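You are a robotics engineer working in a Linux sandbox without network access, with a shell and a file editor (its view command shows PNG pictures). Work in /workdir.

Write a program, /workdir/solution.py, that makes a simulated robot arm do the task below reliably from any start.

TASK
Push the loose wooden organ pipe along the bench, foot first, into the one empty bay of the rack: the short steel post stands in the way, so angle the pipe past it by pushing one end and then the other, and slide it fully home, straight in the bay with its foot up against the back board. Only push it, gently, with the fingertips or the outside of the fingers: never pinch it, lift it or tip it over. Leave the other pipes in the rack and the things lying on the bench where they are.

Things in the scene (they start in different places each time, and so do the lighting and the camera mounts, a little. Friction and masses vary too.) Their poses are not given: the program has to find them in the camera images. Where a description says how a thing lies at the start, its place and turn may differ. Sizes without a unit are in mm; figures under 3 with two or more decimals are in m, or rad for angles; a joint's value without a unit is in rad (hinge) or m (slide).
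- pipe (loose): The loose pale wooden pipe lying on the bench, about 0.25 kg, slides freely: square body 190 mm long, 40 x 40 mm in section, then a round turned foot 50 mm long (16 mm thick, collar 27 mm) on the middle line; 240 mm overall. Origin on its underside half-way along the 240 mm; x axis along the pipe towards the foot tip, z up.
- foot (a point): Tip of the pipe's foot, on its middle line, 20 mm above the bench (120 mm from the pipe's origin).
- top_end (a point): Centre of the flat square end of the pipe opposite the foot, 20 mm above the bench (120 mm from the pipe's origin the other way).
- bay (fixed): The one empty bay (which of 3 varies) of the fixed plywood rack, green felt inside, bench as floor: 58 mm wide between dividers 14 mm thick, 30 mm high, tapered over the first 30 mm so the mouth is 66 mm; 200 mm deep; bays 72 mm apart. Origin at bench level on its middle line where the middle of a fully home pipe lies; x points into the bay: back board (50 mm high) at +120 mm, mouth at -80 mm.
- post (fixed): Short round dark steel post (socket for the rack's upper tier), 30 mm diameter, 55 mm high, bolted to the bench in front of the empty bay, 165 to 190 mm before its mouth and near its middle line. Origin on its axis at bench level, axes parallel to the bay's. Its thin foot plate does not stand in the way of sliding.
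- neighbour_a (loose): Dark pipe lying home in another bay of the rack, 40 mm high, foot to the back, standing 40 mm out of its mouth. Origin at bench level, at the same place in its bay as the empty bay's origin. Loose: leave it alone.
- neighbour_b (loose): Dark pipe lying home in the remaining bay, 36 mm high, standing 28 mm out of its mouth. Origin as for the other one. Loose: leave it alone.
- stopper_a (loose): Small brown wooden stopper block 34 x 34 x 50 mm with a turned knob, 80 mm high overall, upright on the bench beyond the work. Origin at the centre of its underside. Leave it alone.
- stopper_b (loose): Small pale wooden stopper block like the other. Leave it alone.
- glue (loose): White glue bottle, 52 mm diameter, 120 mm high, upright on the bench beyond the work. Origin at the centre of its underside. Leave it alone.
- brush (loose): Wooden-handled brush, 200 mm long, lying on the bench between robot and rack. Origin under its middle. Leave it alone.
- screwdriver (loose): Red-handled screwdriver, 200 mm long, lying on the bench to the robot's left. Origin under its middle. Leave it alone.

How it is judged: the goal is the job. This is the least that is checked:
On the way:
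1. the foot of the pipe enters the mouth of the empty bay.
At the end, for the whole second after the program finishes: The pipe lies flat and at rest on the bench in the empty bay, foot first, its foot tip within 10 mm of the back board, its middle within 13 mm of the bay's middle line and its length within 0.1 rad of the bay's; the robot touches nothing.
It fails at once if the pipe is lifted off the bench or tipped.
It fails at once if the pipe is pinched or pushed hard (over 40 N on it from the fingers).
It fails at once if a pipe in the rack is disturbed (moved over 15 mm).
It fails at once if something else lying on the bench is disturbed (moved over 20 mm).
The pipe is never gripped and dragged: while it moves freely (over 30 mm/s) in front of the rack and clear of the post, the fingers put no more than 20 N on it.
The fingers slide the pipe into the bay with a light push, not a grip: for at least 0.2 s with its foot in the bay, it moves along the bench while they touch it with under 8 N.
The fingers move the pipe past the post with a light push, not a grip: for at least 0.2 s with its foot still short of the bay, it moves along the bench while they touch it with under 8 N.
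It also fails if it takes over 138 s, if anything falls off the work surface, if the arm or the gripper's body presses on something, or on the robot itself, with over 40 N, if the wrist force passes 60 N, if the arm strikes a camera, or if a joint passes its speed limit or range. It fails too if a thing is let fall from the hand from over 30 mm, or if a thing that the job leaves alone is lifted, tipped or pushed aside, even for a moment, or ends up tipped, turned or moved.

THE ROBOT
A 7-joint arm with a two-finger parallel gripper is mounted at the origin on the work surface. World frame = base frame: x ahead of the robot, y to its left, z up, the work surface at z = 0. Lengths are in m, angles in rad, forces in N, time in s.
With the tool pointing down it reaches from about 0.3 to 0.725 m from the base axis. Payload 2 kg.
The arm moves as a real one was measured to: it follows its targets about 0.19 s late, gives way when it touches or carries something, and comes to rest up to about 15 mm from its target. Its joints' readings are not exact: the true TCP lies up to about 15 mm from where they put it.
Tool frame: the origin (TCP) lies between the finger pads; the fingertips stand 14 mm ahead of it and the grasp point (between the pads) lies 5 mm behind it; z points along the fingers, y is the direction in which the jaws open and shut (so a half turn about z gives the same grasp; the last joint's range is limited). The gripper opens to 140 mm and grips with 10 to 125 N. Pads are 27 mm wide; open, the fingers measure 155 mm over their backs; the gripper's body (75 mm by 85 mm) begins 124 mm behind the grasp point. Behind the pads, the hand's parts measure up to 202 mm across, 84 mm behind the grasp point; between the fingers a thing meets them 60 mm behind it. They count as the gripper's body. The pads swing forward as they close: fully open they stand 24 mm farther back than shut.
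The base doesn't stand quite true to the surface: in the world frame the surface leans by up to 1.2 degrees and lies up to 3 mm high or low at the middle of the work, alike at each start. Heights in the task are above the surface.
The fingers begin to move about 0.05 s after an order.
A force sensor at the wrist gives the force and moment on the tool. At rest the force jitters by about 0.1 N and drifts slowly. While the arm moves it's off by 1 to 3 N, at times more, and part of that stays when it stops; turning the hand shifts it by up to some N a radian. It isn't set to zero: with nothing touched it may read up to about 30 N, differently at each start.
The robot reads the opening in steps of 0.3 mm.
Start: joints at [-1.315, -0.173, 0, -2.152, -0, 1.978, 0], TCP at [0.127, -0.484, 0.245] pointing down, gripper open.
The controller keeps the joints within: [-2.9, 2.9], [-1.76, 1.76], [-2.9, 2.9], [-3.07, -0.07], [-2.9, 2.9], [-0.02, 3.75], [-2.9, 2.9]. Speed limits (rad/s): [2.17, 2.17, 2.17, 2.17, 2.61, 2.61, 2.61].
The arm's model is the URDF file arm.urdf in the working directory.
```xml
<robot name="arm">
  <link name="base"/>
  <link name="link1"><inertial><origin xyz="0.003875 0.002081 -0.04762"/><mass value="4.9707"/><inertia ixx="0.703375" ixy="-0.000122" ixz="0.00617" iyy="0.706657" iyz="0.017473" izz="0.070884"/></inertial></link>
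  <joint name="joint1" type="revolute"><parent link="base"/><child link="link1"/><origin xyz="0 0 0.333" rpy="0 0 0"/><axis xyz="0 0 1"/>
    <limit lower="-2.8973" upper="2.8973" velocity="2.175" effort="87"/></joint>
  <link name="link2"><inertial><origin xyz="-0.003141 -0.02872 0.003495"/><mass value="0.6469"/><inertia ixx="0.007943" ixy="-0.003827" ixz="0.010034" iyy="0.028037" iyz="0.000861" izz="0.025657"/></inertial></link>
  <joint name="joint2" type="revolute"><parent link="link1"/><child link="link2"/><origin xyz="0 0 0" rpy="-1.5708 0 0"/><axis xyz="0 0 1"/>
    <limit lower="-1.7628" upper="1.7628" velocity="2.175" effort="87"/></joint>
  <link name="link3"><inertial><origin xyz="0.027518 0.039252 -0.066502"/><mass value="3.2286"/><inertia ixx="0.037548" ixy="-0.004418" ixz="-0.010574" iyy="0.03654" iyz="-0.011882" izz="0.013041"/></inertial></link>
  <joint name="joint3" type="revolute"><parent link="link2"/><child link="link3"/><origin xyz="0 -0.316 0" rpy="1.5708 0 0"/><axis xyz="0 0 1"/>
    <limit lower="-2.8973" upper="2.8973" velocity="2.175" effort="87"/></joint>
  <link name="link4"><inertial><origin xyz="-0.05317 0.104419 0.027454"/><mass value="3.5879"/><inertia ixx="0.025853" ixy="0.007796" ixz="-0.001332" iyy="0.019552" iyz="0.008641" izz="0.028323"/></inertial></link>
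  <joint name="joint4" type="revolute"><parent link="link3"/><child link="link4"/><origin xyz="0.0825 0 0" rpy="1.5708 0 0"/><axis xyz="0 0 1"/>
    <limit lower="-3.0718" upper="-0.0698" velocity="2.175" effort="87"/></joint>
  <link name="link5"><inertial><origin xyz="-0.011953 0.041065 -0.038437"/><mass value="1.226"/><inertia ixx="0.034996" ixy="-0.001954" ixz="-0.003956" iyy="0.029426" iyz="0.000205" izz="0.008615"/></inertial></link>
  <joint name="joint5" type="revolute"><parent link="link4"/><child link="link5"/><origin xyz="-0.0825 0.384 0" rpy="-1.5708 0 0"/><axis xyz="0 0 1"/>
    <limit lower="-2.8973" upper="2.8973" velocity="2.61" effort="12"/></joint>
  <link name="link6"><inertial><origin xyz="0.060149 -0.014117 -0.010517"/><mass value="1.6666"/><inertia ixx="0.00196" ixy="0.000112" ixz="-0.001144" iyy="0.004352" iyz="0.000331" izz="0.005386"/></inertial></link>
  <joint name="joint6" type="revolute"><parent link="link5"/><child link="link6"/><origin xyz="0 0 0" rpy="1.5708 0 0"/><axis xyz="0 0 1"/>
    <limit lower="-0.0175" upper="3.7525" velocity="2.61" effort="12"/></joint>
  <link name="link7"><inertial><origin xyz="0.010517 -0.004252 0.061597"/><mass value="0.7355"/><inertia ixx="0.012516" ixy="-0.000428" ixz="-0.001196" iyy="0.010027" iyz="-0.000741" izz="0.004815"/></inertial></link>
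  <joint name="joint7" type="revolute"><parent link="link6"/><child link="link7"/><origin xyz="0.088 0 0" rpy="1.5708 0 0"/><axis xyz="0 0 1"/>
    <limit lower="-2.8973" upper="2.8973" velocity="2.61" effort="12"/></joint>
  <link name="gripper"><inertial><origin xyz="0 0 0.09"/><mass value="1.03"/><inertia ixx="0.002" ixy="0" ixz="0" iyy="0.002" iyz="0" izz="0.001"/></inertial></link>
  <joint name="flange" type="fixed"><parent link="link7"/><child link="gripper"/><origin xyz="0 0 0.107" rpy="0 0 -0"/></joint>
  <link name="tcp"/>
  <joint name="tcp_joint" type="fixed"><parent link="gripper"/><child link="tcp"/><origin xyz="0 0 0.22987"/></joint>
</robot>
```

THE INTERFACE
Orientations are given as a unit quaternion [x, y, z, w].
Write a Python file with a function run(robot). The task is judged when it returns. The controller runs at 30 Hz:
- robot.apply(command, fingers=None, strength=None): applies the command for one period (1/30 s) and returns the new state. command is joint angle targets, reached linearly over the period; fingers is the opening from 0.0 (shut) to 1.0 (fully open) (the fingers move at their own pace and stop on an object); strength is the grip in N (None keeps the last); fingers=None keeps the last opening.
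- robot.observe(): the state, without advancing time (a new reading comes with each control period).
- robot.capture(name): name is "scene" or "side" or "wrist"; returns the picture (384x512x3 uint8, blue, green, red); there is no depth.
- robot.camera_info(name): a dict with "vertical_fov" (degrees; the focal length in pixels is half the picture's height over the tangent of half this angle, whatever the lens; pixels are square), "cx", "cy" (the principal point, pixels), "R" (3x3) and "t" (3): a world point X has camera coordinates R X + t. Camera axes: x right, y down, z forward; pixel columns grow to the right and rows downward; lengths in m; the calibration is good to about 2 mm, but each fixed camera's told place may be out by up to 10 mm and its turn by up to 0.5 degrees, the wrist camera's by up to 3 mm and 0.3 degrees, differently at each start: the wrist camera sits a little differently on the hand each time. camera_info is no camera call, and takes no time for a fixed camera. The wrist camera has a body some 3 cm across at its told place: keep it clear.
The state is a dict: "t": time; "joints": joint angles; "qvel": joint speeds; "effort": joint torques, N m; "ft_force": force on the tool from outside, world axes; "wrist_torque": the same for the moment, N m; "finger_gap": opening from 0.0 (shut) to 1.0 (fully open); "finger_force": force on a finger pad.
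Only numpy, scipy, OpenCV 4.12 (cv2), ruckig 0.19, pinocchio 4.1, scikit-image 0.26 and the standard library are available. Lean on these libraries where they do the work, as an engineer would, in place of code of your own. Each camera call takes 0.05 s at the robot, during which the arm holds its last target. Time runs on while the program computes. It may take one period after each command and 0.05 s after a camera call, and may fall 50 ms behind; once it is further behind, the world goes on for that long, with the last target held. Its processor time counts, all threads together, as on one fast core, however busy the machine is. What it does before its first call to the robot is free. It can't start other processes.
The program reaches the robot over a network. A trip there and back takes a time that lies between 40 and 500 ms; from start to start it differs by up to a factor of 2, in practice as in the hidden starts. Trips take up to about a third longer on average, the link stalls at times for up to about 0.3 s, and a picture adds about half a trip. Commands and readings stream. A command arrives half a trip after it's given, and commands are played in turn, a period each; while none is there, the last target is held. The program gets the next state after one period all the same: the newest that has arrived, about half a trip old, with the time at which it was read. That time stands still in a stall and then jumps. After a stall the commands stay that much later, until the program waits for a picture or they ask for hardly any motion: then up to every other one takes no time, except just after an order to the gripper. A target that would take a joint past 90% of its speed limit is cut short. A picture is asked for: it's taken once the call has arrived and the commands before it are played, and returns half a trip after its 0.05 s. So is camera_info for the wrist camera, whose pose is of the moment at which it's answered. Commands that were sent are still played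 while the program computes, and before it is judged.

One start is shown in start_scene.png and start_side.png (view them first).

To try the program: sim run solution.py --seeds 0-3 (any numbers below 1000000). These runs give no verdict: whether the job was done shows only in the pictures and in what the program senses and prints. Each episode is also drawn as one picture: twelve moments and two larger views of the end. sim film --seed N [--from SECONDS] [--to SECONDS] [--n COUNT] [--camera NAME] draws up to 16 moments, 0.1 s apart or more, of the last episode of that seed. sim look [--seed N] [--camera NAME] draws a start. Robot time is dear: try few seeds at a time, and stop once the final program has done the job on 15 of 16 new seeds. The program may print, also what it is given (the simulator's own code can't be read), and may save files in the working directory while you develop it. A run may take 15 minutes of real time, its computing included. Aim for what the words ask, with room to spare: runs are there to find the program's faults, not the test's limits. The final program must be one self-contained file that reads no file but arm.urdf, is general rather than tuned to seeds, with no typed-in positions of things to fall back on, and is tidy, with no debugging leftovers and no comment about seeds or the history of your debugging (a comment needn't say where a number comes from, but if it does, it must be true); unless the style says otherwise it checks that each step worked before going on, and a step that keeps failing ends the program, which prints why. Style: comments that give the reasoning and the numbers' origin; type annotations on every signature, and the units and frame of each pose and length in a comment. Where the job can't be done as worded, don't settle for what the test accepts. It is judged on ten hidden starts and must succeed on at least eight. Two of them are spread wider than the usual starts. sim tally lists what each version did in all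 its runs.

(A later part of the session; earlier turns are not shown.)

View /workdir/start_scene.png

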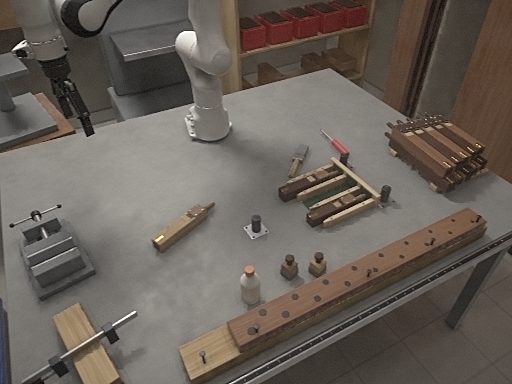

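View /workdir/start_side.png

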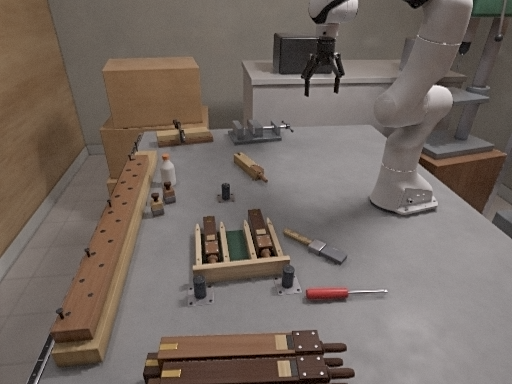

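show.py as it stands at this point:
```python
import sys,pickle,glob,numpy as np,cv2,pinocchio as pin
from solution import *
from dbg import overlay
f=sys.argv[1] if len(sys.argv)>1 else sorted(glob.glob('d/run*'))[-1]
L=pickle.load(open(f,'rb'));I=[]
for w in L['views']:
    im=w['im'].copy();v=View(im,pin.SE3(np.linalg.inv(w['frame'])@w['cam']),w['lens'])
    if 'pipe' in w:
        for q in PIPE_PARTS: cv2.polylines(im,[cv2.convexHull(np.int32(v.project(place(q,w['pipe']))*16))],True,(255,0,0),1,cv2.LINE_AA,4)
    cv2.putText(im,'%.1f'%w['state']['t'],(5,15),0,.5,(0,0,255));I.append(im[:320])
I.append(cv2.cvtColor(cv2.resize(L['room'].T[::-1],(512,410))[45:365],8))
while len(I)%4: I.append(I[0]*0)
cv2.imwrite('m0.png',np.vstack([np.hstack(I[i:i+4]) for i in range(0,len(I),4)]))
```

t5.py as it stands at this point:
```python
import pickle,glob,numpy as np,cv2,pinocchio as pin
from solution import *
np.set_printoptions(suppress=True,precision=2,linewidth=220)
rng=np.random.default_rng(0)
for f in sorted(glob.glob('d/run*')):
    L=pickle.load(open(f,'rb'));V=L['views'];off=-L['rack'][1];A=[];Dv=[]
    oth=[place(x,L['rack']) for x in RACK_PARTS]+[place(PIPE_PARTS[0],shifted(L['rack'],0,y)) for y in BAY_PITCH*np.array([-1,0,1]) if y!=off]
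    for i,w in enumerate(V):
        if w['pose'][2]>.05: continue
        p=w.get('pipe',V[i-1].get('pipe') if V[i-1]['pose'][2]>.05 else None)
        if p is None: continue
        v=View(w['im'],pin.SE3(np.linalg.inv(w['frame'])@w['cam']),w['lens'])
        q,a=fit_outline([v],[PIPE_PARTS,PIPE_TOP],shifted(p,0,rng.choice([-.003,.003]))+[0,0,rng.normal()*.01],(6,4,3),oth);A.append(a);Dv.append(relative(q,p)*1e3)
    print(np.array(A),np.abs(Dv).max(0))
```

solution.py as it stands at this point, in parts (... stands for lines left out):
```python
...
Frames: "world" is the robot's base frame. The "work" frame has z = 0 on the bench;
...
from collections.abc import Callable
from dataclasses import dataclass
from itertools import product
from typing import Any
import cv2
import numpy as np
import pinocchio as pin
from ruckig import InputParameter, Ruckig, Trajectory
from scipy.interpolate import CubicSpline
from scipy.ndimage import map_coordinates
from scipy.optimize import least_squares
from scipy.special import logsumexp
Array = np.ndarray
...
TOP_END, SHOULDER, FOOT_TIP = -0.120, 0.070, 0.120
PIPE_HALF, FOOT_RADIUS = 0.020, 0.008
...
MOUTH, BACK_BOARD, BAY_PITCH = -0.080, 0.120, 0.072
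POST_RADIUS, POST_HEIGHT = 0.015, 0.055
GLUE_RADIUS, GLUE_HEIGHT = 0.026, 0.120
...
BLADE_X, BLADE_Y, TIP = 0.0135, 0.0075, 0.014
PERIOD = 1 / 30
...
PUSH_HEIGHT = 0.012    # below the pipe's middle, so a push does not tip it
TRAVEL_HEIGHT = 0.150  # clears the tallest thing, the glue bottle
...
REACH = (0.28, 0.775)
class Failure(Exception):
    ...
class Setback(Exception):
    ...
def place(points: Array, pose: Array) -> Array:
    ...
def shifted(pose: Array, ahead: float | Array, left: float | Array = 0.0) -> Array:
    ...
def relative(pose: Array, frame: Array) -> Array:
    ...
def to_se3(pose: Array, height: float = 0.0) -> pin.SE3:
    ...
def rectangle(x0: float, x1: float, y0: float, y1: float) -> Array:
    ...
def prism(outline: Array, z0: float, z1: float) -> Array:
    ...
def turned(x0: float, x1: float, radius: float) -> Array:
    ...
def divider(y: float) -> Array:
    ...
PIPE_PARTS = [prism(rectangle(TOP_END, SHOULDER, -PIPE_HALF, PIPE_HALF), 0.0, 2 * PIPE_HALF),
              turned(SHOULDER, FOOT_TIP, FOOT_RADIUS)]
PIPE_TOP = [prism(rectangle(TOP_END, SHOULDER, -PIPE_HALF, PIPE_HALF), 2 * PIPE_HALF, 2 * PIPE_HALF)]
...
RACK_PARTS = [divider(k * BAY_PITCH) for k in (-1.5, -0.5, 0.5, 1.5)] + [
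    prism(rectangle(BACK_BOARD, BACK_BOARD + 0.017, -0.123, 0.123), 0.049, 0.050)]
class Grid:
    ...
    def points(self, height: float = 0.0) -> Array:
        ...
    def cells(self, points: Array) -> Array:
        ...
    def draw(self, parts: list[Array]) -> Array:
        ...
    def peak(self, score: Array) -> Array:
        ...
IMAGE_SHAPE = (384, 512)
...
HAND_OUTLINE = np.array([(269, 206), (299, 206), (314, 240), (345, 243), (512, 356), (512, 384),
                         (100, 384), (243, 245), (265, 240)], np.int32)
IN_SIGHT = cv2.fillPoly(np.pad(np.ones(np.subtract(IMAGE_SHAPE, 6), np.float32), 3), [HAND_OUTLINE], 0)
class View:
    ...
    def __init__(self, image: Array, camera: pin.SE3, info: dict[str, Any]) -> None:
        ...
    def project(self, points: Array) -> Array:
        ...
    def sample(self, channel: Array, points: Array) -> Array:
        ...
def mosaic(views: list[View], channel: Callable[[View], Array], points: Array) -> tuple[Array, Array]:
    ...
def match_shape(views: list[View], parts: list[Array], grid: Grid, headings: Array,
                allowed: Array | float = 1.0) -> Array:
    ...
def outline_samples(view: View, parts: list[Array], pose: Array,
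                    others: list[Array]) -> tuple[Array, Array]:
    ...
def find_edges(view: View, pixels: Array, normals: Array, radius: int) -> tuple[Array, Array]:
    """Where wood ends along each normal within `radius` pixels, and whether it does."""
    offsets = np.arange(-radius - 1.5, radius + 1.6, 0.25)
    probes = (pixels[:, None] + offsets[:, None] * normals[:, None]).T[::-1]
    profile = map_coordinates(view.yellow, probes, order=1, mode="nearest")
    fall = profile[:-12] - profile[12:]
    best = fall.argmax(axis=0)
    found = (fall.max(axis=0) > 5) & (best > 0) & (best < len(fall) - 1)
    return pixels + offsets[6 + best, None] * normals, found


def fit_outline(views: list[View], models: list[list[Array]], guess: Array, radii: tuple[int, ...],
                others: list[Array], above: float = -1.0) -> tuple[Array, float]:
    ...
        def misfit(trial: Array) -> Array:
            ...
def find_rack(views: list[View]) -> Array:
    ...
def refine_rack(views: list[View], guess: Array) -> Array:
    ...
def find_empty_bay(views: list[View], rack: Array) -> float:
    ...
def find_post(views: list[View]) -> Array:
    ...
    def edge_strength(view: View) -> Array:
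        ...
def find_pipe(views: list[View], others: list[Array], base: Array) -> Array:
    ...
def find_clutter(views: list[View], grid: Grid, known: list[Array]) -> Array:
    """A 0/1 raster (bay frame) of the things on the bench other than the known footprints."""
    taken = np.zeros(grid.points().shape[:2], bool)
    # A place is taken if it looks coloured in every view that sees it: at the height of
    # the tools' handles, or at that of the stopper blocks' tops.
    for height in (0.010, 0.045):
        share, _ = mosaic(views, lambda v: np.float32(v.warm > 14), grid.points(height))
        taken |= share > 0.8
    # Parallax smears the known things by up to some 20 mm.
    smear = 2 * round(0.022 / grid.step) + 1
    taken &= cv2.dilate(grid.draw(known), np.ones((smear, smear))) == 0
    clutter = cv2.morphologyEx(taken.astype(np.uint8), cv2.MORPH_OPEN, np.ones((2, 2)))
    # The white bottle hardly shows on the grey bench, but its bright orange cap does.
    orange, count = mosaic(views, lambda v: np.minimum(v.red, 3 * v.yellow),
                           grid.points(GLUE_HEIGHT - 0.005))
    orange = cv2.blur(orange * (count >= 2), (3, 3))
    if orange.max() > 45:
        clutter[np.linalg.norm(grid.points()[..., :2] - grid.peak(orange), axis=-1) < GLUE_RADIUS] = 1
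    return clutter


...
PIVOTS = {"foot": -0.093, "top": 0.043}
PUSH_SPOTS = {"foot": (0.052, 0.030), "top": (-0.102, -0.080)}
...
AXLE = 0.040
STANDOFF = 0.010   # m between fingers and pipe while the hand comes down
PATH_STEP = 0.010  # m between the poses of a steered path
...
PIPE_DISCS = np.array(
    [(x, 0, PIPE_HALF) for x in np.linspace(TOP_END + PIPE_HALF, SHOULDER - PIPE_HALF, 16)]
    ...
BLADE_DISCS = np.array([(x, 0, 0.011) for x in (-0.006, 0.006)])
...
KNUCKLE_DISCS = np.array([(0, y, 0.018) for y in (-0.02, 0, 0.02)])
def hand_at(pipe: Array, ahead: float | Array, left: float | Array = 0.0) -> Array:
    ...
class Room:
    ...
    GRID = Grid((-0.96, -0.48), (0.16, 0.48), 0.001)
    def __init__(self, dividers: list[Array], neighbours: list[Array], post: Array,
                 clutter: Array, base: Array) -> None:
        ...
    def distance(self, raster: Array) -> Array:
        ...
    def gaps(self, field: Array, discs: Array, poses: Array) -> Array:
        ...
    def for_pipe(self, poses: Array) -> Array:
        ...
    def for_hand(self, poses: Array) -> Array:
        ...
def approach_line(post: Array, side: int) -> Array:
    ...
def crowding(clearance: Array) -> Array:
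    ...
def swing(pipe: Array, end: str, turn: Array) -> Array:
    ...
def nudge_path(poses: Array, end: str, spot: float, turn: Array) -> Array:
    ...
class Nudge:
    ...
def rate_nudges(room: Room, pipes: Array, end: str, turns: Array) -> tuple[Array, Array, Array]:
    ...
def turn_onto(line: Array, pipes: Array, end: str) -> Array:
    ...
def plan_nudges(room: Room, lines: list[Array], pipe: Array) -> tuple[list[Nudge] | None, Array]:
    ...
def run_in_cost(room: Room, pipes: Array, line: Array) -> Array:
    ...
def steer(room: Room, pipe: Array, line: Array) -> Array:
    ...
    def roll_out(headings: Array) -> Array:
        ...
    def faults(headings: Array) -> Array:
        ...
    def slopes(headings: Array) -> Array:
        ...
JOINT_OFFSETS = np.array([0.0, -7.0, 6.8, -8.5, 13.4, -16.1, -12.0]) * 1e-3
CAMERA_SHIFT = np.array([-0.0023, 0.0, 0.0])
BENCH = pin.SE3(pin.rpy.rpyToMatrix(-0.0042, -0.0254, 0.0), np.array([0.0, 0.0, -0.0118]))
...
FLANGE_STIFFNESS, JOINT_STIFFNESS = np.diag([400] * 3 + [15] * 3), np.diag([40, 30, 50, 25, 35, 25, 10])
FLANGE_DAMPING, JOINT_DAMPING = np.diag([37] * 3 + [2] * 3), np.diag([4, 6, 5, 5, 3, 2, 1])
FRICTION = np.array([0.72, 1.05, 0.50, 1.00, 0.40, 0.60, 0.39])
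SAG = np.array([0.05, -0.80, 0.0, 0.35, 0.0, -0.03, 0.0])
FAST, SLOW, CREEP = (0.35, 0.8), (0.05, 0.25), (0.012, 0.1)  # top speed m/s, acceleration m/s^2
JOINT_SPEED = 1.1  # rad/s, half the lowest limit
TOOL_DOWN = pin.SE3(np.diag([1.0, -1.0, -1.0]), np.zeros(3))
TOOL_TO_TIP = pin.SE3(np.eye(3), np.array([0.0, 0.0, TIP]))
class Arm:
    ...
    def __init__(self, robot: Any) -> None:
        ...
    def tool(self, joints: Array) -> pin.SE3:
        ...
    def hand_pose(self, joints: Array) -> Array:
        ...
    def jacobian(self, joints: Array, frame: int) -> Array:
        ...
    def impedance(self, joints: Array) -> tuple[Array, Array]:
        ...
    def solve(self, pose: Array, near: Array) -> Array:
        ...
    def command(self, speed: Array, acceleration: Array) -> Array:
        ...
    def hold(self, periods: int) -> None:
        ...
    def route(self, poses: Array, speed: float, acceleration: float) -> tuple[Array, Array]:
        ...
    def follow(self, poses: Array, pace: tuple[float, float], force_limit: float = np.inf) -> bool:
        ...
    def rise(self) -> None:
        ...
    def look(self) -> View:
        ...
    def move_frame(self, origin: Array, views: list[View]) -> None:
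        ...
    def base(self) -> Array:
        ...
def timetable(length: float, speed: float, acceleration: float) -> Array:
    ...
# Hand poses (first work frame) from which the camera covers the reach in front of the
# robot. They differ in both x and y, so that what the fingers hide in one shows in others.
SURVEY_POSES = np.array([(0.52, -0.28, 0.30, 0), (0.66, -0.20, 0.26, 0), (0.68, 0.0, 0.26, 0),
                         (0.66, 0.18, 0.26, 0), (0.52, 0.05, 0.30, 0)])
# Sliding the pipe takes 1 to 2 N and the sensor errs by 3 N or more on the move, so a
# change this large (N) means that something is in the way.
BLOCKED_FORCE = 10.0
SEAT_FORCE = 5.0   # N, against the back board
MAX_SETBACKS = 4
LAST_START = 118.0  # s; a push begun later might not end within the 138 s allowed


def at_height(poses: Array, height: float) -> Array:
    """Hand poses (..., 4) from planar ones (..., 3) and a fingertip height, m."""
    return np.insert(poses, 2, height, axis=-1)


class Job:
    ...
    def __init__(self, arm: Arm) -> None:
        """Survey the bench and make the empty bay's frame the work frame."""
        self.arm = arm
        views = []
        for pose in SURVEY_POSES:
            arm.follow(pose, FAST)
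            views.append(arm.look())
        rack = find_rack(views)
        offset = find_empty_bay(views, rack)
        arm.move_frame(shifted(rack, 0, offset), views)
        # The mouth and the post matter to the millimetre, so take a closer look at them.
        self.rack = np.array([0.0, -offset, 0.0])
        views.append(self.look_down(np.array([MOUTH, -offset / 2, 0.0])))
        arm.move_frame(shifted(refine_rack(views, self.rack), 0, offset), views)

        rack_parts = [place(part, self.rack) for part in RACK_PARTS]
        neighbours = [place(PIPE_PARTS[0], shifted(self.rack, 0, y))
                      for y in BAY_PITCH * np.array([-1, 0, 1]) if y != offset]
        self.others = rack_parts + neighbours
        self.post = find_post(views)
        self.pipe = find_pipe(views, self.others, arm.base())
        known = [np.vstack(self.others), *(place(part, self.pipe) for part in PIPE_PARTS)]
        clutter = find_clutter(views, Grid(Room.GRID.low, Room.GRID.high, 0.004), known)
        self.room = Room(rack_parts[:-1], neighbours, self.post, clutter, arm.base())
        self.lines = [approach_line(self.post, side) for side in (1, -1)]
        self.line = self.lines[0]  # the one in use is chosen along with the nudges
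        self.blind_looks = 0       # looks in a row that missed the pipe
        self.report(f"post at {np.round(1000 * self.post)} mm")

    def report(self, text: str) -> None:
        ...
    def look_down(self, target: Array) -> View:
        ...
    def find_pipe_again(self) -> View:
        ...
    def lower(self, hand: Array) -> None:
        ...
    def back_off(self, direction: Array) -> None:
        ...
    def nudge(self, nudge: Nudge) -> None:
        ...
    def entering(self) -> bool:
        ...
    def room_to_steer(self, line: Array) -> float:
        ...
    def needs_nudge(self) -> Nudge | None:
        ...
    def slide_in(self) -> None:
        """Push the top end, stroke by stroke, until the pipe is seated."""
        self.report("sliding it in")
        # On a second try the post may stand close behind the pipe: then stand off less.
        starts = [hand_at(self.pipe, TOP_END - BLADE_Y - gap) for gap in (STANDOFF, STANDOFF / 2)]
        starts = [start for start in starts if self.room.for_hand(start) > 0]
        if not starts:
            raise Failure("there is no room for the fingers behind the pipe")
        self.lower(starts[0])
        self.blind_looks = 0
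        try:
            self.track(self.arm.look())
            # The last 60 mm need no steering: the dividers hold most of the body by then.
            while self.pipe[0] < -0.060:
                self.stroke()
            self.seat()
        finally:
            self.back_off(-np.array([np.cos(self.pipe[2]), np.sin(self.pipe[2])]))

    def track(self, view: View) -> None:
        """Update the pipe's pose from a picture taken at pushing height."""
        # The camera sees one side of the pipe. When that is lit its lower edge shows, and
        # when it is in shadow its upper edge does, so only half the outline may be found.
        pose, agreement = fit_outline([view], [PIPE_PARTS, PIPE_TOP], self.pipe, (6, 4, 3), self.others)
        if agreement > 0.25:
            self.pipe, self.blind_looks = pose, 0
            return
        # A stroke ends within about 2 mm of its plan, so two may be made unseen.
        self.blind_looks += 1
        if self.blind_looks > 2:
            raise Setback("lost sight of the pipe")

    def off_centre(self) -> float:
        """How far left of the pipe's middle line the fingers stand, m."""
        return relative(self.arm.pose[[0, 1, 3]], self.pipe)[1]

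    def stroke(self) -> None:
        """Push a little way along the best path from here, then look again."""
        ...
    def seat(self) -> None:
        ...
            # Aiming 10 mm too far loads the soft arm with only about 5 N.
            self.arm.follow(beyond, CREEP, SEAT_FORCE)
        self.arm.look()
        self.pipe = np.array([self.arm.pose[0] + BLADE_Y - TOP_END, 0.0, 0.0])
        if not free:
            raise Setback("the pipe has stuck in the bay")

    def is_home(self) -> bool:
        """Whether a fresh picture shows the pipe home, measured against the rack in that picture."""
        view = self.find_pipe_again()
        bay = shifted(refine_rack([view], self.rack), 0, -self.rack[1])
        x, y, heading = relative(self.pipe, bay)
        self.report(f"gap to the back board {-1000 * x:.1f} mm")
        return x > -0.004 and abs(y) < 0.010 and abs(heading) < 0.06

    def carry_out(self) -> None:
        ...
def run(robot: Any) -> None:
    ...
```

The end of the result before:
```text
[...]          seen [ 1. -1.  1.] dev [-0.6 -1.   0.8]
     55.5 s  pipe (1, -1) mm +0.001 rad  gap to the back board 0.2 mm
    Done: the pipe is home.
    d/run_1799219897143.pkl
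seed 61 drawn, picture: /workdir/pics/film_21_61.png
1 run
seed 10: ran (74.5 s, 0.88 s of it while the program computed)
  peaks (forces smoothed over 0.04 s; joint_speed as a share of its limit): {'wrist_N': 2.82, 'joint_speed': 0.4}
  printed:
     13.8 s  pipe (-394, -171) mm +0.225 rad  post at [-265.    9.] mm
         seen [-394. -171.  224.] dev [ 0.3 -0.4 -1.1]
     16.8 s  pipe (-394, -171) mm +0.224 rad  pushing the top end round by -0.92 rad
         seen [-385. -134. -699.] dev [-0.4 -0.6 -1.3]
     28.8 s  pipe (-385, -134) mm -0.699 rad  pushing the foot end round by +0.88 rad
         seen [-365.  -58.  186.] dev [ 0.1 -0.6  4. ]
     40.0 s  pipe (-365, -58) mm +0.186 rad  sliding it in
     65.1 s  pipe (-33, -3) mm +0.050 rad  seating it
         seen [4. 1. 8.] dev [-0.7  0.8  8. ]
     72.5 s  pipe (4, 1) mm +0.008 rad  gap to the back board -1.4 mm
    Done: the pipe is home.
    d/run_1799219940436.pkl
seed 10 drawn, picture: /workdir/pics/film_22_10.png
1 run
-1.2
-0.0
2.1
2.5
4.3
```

```bash
cd /workdir; grep -e trk -e '^seed.*ran' o1 | cut -c1-170; python3 show.py d/run_1799219862994.pkl; python3 -c "
import cv2;im=cv2.imread('m0.png');cv2.imwrite('m0.png',im[-1280:])"
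```

View /workdir/m0.png

```text
seed 14: ran (107.16 s, 1.81 s of it while the program computed)
         trk t=62.7 [-581. -149.  293.] dev [-0.   0.3  3.7] hand [-136.6    1.3   -1.5] err [0.5 1.3 0.6 2.2] clr 133.5
         trk t=65.6 [-507. -125.  277.] dev [ 0.   1.2 -3.1] hand [-127.5   -0.6    4.8] err [-1.6 -0.7 -1.3  1.7] clr 136.2
         trk t=68.4 [-431. -104.  261.] dev [-0.  -0.6 -3.4] hand [-127.5   -0.7    4.7] err [-1.6 -0.7 -1.   1.3] clr 81.4
         trk t=70.6 [-375.  -90.  257.] dev [-0.  -0.8 -7.4] hand [-127.5   -1.2    8.1] err [-1.4 -0.8 -0.8  0.7] clr 36.2
         trk t=72.7 [-327.  -79.  248.] dev [ -0.1  -1.6 -10.5] hand [-127.4   -1.5   10.4] err [-1.2 -0.8 -0.6 -0.1] clr 26.2
         trk t=74.7 [-289.  -72.  281.] dev [-0.1 -1.9 -9.9] hand [-127.4   -1.3    9. ] err [-0.9 -0.8 -0.5 -0.9] clr 17.3
         trk t=76.4 [-261.  -66.  292.] dev [-0.1 -2.  -9.1] hand [-127.4   -1.2    7.5] err [-0.7 -0.9 -0.5 -1.6] clr 18.4
         trk t=78.1 [-232.  -61.  324.] dev [ -0.1  -1.8 -10.9] hand [-127.4   -1.4    8.5] err [-0.5 -0.8 -0.5 -2.4] clr 16.4
         trk t=79.9 [-205.  -56.  393.] dev [-2.9 -2.3 -2.9] hand [-124.6   -0.2   -3.1] err [ 0.  -0.8 -0.5 -5.9] clr 10.0
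         trk t=81.6 [-177.  -46.  417.] dev [-0.  -0.9  3.5] hand [-127.5    0.3   -7.7] err [ 0.2 -0.9 -0.4 -4.1] clr 5.4
         trk t=83.4 [-149.  -34.  337.] dev [ -0.1  -1.4 -20.7] hand [-127.4   -1.8   15.4] err [ 0.2 -0.9 -0.2 -5.2] clr 2.5
         trk t=85.2 [-118.  -25.  280.] dev [ 3.  -2.7 -9.9] hand [-130.5   -1.     2.9] err [ 0.2 -0.5 -0.1 -7. ] clr -1.2
         trk t=87.1 [-89. -14. 197.] dev [0. 0. 0.] hand [-127.5   -1.1   -6.1] err [ 0.1 -0.1 -0.1 -6.1] clr -0.0
         trk t=89.0 [-60.  -5.  75.] dev [0. 0. 0.] hand [-127.5   -0.9   -6.4] err [ 0.1  0.1  0.1 -6.4] clr 4.4
         trk t=98.2 [-29.  -6.  66.] dev [0. 0. 0.] hand [-136.4    0.5   -4.3] err [ 1.1  0.6  0.6 -4.3] clr 2.1
seed 61: ran (57.51 s, 0.8 s of it while the program computed)
         trk t=33.3 [-278.   40. -153.] dev [-1.5  0.8  2.6] hand [-136.3    0.3   -1.9] err [-0.1  0.8  0.7  0.7] clr 13.4
         trk t=35.3 [-251.   36. -179.] dev [-1.4 -0.8 -0.7] hand [-126.1    0.3    1.1] err [-1.3 -0.5 -0.8  0.4] clr 13.4
         trk t=37.1 [-223.   30. -185.] dev [-0.7 -0.8 -2.9] hand [-126.8    0.1    2.8] err [-1.3 -0.4 -0.8 -0.1] clr 13.0
         trk t=38.8 [-195.   24. -178.] dev [-0.7 -0.9 -3.3] hand [-126.8    0.     2.9] err [-0.8 -0.4 -0.8 -0.4] clr 11.4
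         trk t=40.6 [-167.   18. -215.] dev [-0.7 -1.1 -4.5] hand [-126.8   -0.     3.3] err [-0.7 -0.4 -0.9 -1.1] clr 14.7
         trk t=42.5 [-139.   11. -155.] dev [-0.4  0.  -0.5] hand [-127.1    0.3   -1.6] err [-0.2  0.4 -0.1 -2.2] clr 6.2
         trk t=44.5 [-110.    4.  -66.] dev [-0.9  0.4  1.1] hand [-126.6    0.5   -3.7] err [ 0.1  0.5 -0.  -2.5] clr 8.8
         trk t=46.3 [-80.   2. -22.] dev [-0.3  0.3  1.7] hand [-127.2    0.7   -3.9] err [ 0.5  0.2 -0.  -2.2] clr 8.1
         trk t=48.1 [-50.   1. -15.] dev [-0.3 -0.  -0.7] hand [-127.2    0.7   -2.2] err [ 0.6  0.   0.1 -2.9] clr 8.3
seed 10: ran (74.5 s, 0.88 s of it while the program computed)
         trk t=44.1 [-366.  -57.  189.] dev [-0.9  1.1  2.3] hand [-137.9    0.2    2.7] err [-1.4  0.7  0.7  5. ] clr 22.8
         trk t=46.5 [-320.  -47.  172.] dev [-1.   0.6  6.2] hand [-126.5    0.4   -3.6] err [-1.9 -0.3 -0.1  2.6] clr 11.8
         trk t=48.6 [-283.  -40.  155.] dev [-0.9  0.8  6.9] hand [-126.6    0.4   -5.3] err [-1.6 -0.3 -0.   1.6] clr 10.4
         trk t=50.5 [-257.  -35.  154.] dev [-1.5  0.7  3.7] hand [-126.     0.1   -3. ] err [-1.3 -0.4 -0.   0.7] clr 9.4
         trk t=52.3 [-229.  -30.  165.] dev [-1.   0.3  4.4] hand [-126.5    0.2   -4.4] err [-0.9 -0.3 -0.   0.1] clr 9.6
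         trk t=54.1 [-202.  -26.  172.] dev [-1.9  0.2  3.6] hand [-125.6    0.3   -4.5] err [-0.7 -0.3 -0.  -1. ] clr 10.2
         trk t=55.9 [-175.  -21.  176.] dev [-2.3  0.  -1.7] hand [-125.2   -0.1   -0.3] err [-0.4 -0.2 -0.  -2. ] clr 10.5
         trk t=57.7 [-148.  -17.  160.] dev [-2.4 -0.9 -5.9] hand [-125.1   -0.     2.6] err [-0.3 -0.1 -0.  -3.3] clr 6.4
         trk t=59.5 [-120.  -13.  131.] dev [-1.8 -1.  -4.6] hand [-125.7    0.6    0.6] err [ 0.2  0.2 -0.  -3.9] clr 4.8
         trk t=61.4 [-91.  -9. 112.] dev [-1.2 -0.4 -3.7] hand [-126.3    1.    -1.5] err [ 0.3  0.5  0.1 -5.2] clr 4.3
         trk t=63.2 [-62.  -4.  61.] dev [-1.3  0.2 -4.2] hand [-126.2    0.8   -1.2] err [ 0.3  0.6  0.2 -5.4] clr 5.2
         trk t=65.1 [-33.  -3.  50.] dev [-1.1 -0.4 -2. ] hand [-126.4    1.1   -3.7] err [ 0.3  0.2  0.4 -5.7] clr 5.2
```

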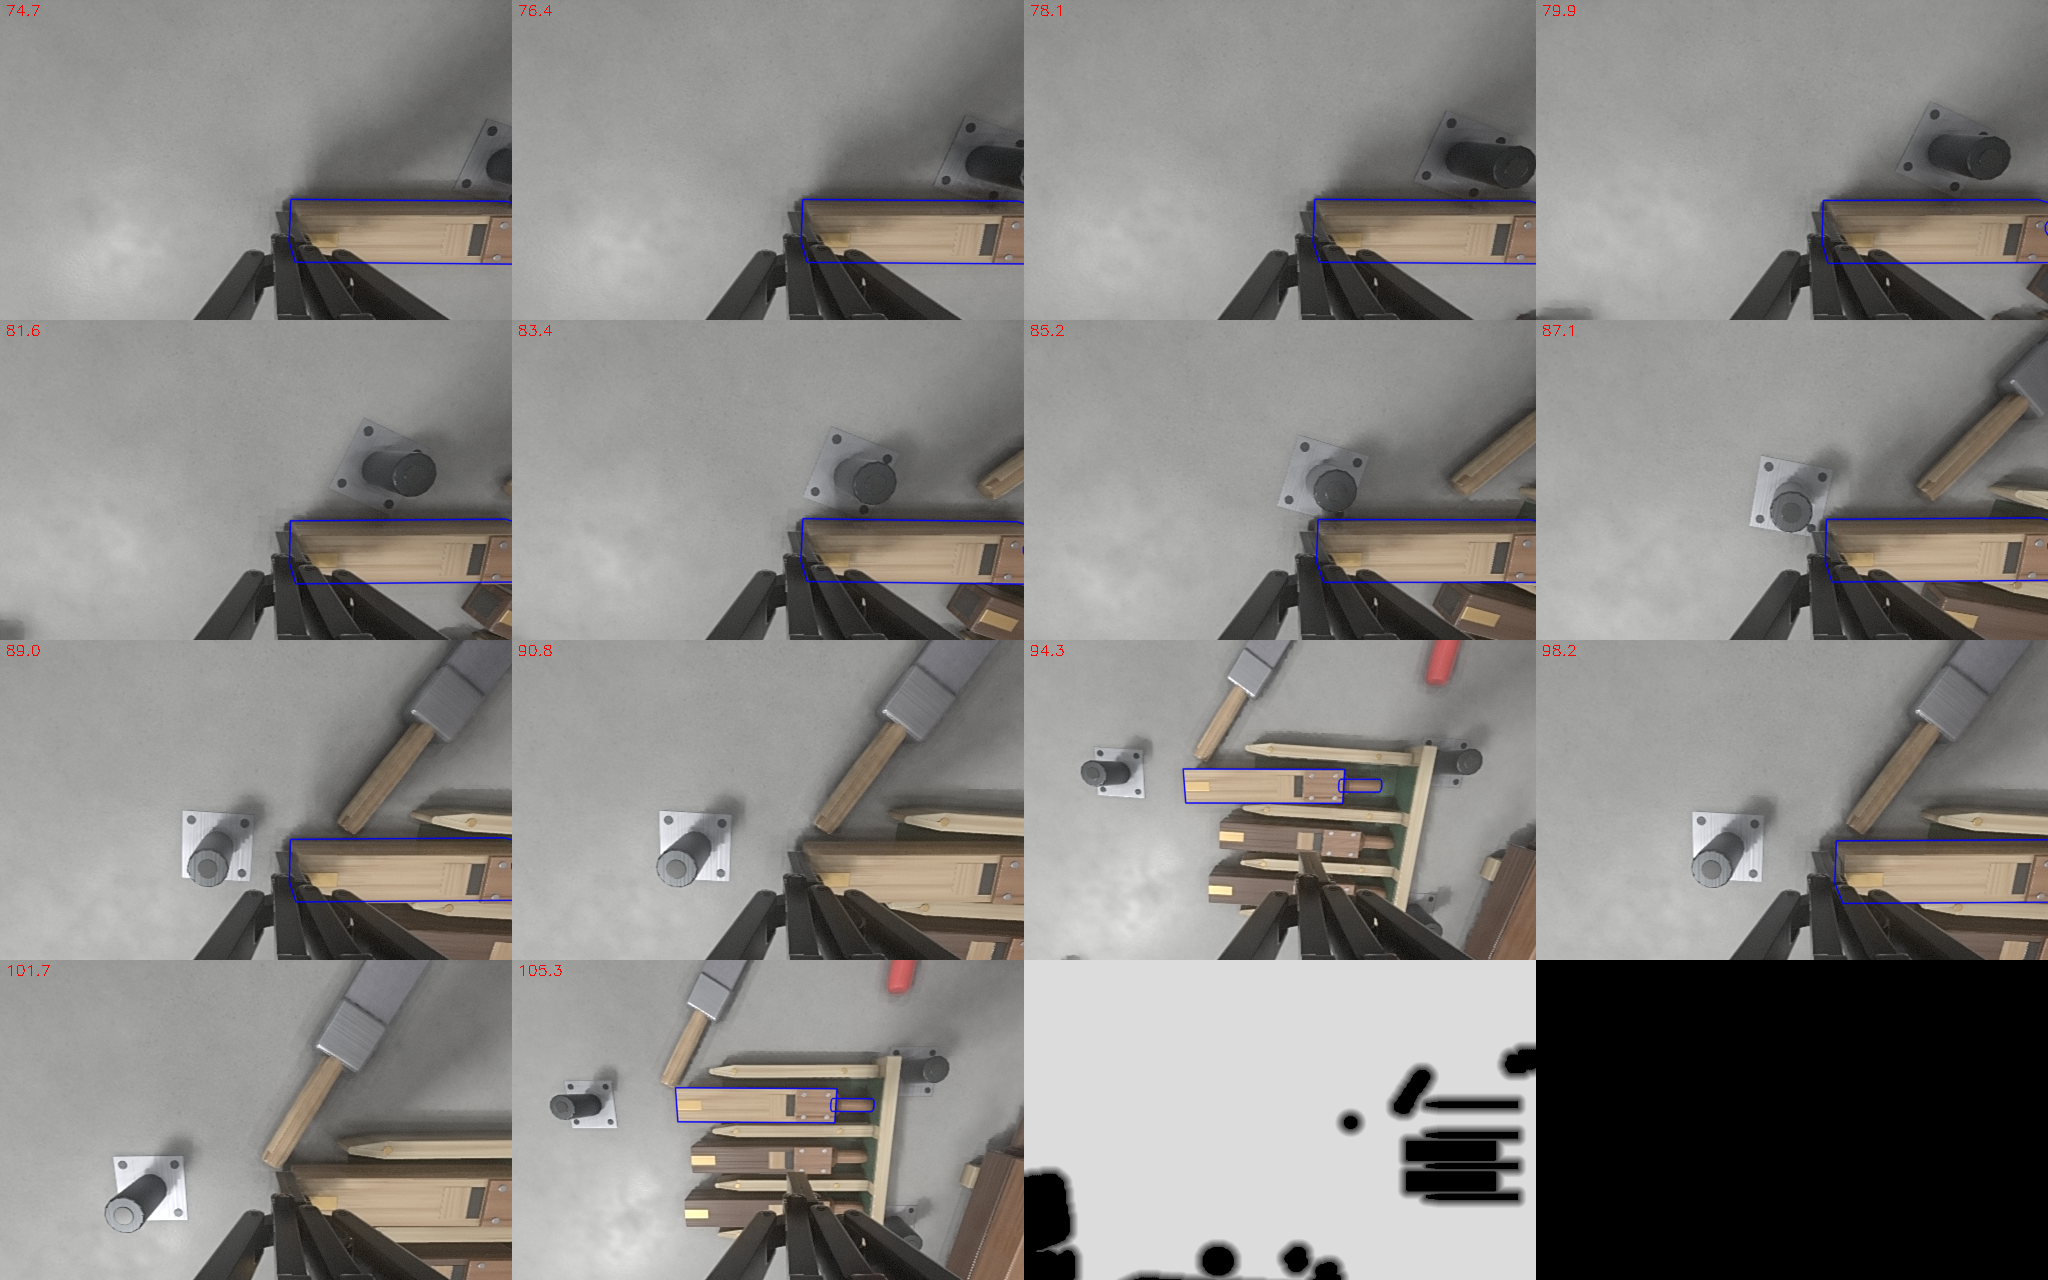

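```bash
cd /workdir; python3 - <<'E'
s=open('solution.py').read()
def rep(a,b,n=1):
    global s
    assert s.count(a)==n,a
    s=s.replace(a,b)
rep('fall.max(axis=0) > 5','fall.max(axis=0) > 3')
rep('''    # Parallax smears the known things by up to some 20 mm.
    smear = 2 * round(0.022 / grid.step) + 1
    taken &= cv2.dilate(grid.draw(known), np.ones((smear, smear))) == 0
''','''    # Parallax and blur smear the known things a little beyond their footprints.
    taken &= cv2.distanceTransform(1 - grid.draw(known), cv2.DIST_L2, 5) * grid.step > 0.018
''')
rep('known = [np.vstack(self.others), *(place','known = [np.vstack(rack_parts), *neighbours, *(place')
a=s.index('    def off_centre(');b=s.index('    def is_home(')
s=s[:a]+'''    def hands_along(self, path: Array) -> Array:
        """Hand poses (n, 4) that carry the pipe along planar poses (n, 3), as it is now touched."""
        _, left, skew = relative(self.arm.pose[[0, 1, 3]], self.pipe) + (0, 0, np.pi / 2)
        # The flat of the blade only keeps the pipe straight while it spans the middle line.
        if abs(left) > 0.009:
            raise Setback("the fingers have slipped off centre")
        # A slight skew is as likely the camera's error, and squaring it up would turn the pipe.
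        hands = hand_at(path, TOP_END - BLADE_Y, left) + (0, 0, np.clip(skew, -0.012, 0.012))
        # The arm misses each stroke's end by much the same, so aim off by the last miss.
        return at_height(hands, PUSH_HEIGHT) - np.outer(np.arange(1, len(path) + 1) / len(path), self.miss)

    def stroke(self) -> None:
        """Push a little way along the best path from here, then look again."""
        if self.arm.state["t"] > LAST_STROKE:
            raise Failure("out of time")
        path = steer(self.room, self.pipe, self.line)
        # The loose things' margins are 3 mm and more; brushing post or divider does no harm.
        if not self.entering() and self.room.for_pipe(path[:20]).min() < -0.002:
            raise Setback("the pipe has strayed from its line")
        # Strokes of 80 mm in the open, 50 mm along the post and 30 mm into the bay.
        steps = np.interp(shifted(self.pipe, FOOT_TIP)[0], (-0.40, -0.25, -0.15), (8, 5, 3))
        path = path[1:1 + round(steps)]
        hands = self.hands_along(path)
        free = self.arm.follow(hands, SLOW, BLOCKED_FORCE)
        view = self.arm.look()
        miss = self.arm.pose - hands[-1]
        self.miss = np.clip(miss, -MOST_MISS, MOST_MISS)
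        shortfall = TOP_END - BLADE_Y - relative(self.arm.pose[[0, 1, 3]], path[-1])[0]
        self.pipe = shifted(path[-1], -shortfall)
        # The arm gives about 2 mm per newton, so it falls well short when the pipe sticks.
        if not free or shortfall > 0.009:
            raise Setback("the pipe has stuck")
        self.track(view)

    def seat(self) -> None:
        """Push on, straight in the bay, until the foot meets the back board."""
        self.report("seating it")
        # As near the middle line as anything lying beside the mouth allows.
        left = steer(self.room, self.pipe, self.line)[-1, 1]
        nearly, beyond = (self.hands_along(np.array([(x, left, 0.0)])) for x in (-0.005, 0.010))
        free = self.arm.follow(nearly, SLOW, BLOCKED_FORCE)
        if free:
            # Aiming 10 mm too far loads the soft arm with only about 5 N.
            self.arm.follow(beyond, CREEP, SEAT_FORCE)
        self.arm.look()
        self.pipe = np.array([self.arm.pose[0] + BLADE_Y - TOP_END, left, 0.0])
        if not free:
            raise Setback("the pipe has stuck in the bay")

'''+s[b:]
rep('''LAST_START = 118.0  # s; a push begun later might not end within the 138 s allowed
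''','''MOST_MISS = np.array([0.002, 0.002, 0.002, 0.01])  # m and rad; more is not the arm's own error
# The latest times (s) to lower the hand and to begin a stroke, and still end within 138 s.
LAST_START, LAST_STROKE = 120.0, 126.0
''')
rep('''        self.blind_looks = 0       # looks in a row that missed the pipe
''','''        self.blind_looks = 0       # looks in a row that missed the pipe
        self.miss = np.zeros(4)    # hand pose reached less that aimed for, in the last stroke
''')
rep('''        self.blind_looks = 0
        try:''','''        self.blind_looks, self.miss = 0, np.zeros(4)
        try:''')
rep('''        if self.blind_looks > 2:''','''        if self.blind_looks > 2 and self.pipe[0] < SEAT_FROM:''')
rep('''            # The last 60 mm need no steering: the dividers hold most of the body by then.
            while self.pipe[0] < -0.060:''','''            while self.pipe[0] < SEAT_FROM:''')
rep('''SEAT_FORCE = 5.0   # N, against the back board
''','''SEAT_FORCE = 5.0    # N, against the back board
SEAT_FROM = -0.060  # m; from this bay x on, the dividers hold the body and it needs no steering
''')
open('solution.py','w').write(s)
E
cat > t6.py <<'E'
import pickle,glob,numpy as np,cv2,pinocchio as pin,solution as S
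from solution import *
np.set_printoptions(suppress=True,precision=2,linewidth=220)
class FA:
    def __init__(s,L): s.V=L['views'];s.i=0;s.frame=BENCH;s.state={'t':0}
    def follow(s,*a): pass
    def rise(s): pass
    def look(s): w=s.V[s.i];s.i+=1;return View(w['im'],s.frame.actInv(pin.SE3(w['cam'])),w['lens'])
    def move_frame(s,o,V):
        s.frame=s.frame*to_se3(o)
        for v in V: v.camera=to_se3(o).actInv(v.camera)
    base=Arm.base
I=[]
for f in sorted(glob.glob('d/run*'))[-18:]:
    L=pickle.load(open(f,'rb'));a=FA(L);j=Job(a)
    V=[View(w['im'],a.frame.actInv(pin.SE3(w['cam'])),w['lens']) for w in L['views'][:6]]
    print('   rack %.2f pipe %.2f'%(fit_outline(V,[RACK_PARTS],j.rack,(3,),[],.029)[1],fit_outline(V,[PIPE_PARTS],j.pipe,(3,),j.others)[1]),'redness',mosaic(V,lambda v:v.red,np.array([place(np.array([(x,y,.015) for x in np.linspace(-.05,.05,20)]),j.rack) for y in BAY_PITCH*np.array([-1,0,1])]))[0].mean(1))
    P=Room.GRID.points()[::2,::2];im=np.dstack([mosaic(V[1:],lambda v:L['views'][V.index(v)]['im'][...,c].astype(np.float32),P+[0,0,.01])[0] for c in range(3)]).astype(np.uint8)
    for c in cv2.findContours((j.room.to_any[::2,::2]<0).astype(np.uint8),cv2.RETR_LIST,1)[0]: cv2.polylines(im,[c],True,(255,0,0))
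    I.append(im[130:540,80:400])
while len(I)%6: I.append(I[0]*0)
cv2.imwrite('m0.png',np.vstack([np.hstack(I[i:i+6]) for i in range(0,len(I),6)]))
E
python3 t5.py; python3 t6.py
```

View /workdir/m0.png

```text
[0.89 0.83 0.81 0.81 0.88 0.86 0.84 0.8  0.7  0.7  0.61 0.68] [ 0.81  3.11 37.01]
[0.87 0.92 0.94 0.95 0.92 0.93 0.79 0.8  0.87 0.87] [0.32 0.72 5.77]
[0.94 0.97 0.94 0.97 0.96 0.97 0.95 0.95 0.93 0.93] [0.42 0.68 5.62]
[0.69 0.68 0.66 0.72 0.61 0.69 0.59 0.59 0.56 0.51] [0.92 1.15 7.7 ]
[0.99 0.96 0.97 0.96 0.96 0.97 0.95 0.94 0.96 0.94 0.96 0.95 0.95 0.95 0.94] [0.8  0.7  4.15]
[0.98 0.92 0.96 0.96 0.96 0.95 0.95 0.96 0.97 0.99 0.86 0.81] [0.7  1.54 9.78]
[0.74 0.7  0.72 0.72 0.71 0.68 0.89 0.86 0.96] [ 3.44  1.65 12.68]
[0.99 0.95 0.98 0.96 0.98 0.97 0.97 0.96 0.96 0.99 0.96 0.98] [1.57 0.78 4.98]
[0.95 0.96 0.92 0.95 0.97] [1.43 0.49 6.76]
[0.86 0.86 0.88 0.9  0.88 0.88 0.86 0.81 0.48] [ 0.71  6.94 74.63]
[0.99 0.98 0.98 0.98 0.93 0.86 0.95 0.97 0.79 0.91 0.94 0.95] [0.73 0.18 5.36]
[0.95 0.92 0.93 0.9  0.89 0.84 0.81 0.77 0.77 0.81 0.88 0.81 0.86 0.33 0.88] [ 3.64  4.46 87.64]
[0.97 0.96 0.95 0.96 0.97 0.96 0.95 0.94 0.91] [1.76 0.37 6.06]
[0.77 0.74 0.74 0.77 0.76 0.76 0.77 0.66 0.58 0.54 0.56 0.69] [ 7.77  1.4  16.01]
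  0.0 s  pipe (-434, 71) mm +0.236 rad  post at [-265.   -6.] mm
   rack 0.96 pipe 0.98 redness [ 20.22 -16.65  19.44]
  0.0 s  pipe (-381, -85) mm -0.078 rad  post at [-253.   -2.] mm
   rack 0.91 pipe 0.99 redness [ 22.45  20.89 -16.6 ]
  0.0 s  pipe (-355, 89) mm +0.518 rad  post at [-255.    5.] mm
   rack 0.93 pipe 0.99 redness [-13.45  20.88  22.41]
  0.0 s  pipe (-336, -83) mm +0.068 rad  post at [-244.   -8.] mm
   rack 0.92 pipe 0.99 redness [ 22.23 -10.32  23.16]
  0.0 s  pipe (-622, 109) mm +0.115 rad  post at [-256.   12.] mm
   rack 0.93 pipe 0.98 redness [-17.92  23.43  22.71]
  0.0 s  pipe (-416, 51) mm -0.719 rad  post at [-255.    3.] mm
   rack 0.91 pipe 0.98 redness [ 25.29  25.25 -14.66]
  0.0 s  pipe (-297, 166) mm +0.656 rad  post at [-253.   -4.] mm
   rack 0.95 pipe 0.93 redness [ 21.78 -16.83  20.43]
  0.0 s  pipe (-452, 23) mm +0.677 rad  post at [-251.    0.] mm
   rack 0.94 pipe 0.94 redness [ 25.45 -10.16  23.15]
  0.0 s  pipe (-649, -97) mm -1.073 rad  post at [-245.   -6.] mm
   rack 0.88 pipe 0.84 redness [ 16.25  17.28 -17.26]
  0.0 s  pipe (-270, -63) mm -0.308 rad  post at [-261.   11.] mm
   rack 0.88 pipe 0.96 redness [-21.08  22.24  22.46]
  0.0 s  pipe (-475, -89) mm +0.301 rad  post at [-263.    6.] mm
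   rack 0.92 pipe 0.97 redness [ 23.3  -19.2   23.33]
  0.0 s  pipe (-649, -97) mm -1.073 rad  post at [-245.   -6.] mm
   rack 0.88 pipe 0.83 redness [ 16.23  17.27 -17.25]
  0.0 s  pipe (-316, 128) mm +0.966 rad  post at [-269.  -10.] mm
   rack 0.95 pipe 0.98 redness [ 23.52 -12.83  25.28]
  0.0 s  pipe (-394, -171) mm +0.225 rad  post at [-265.    9.] mm
   rack 0.95 pipe 0.99 redness [ 23.95  24.7  -19.67]
```

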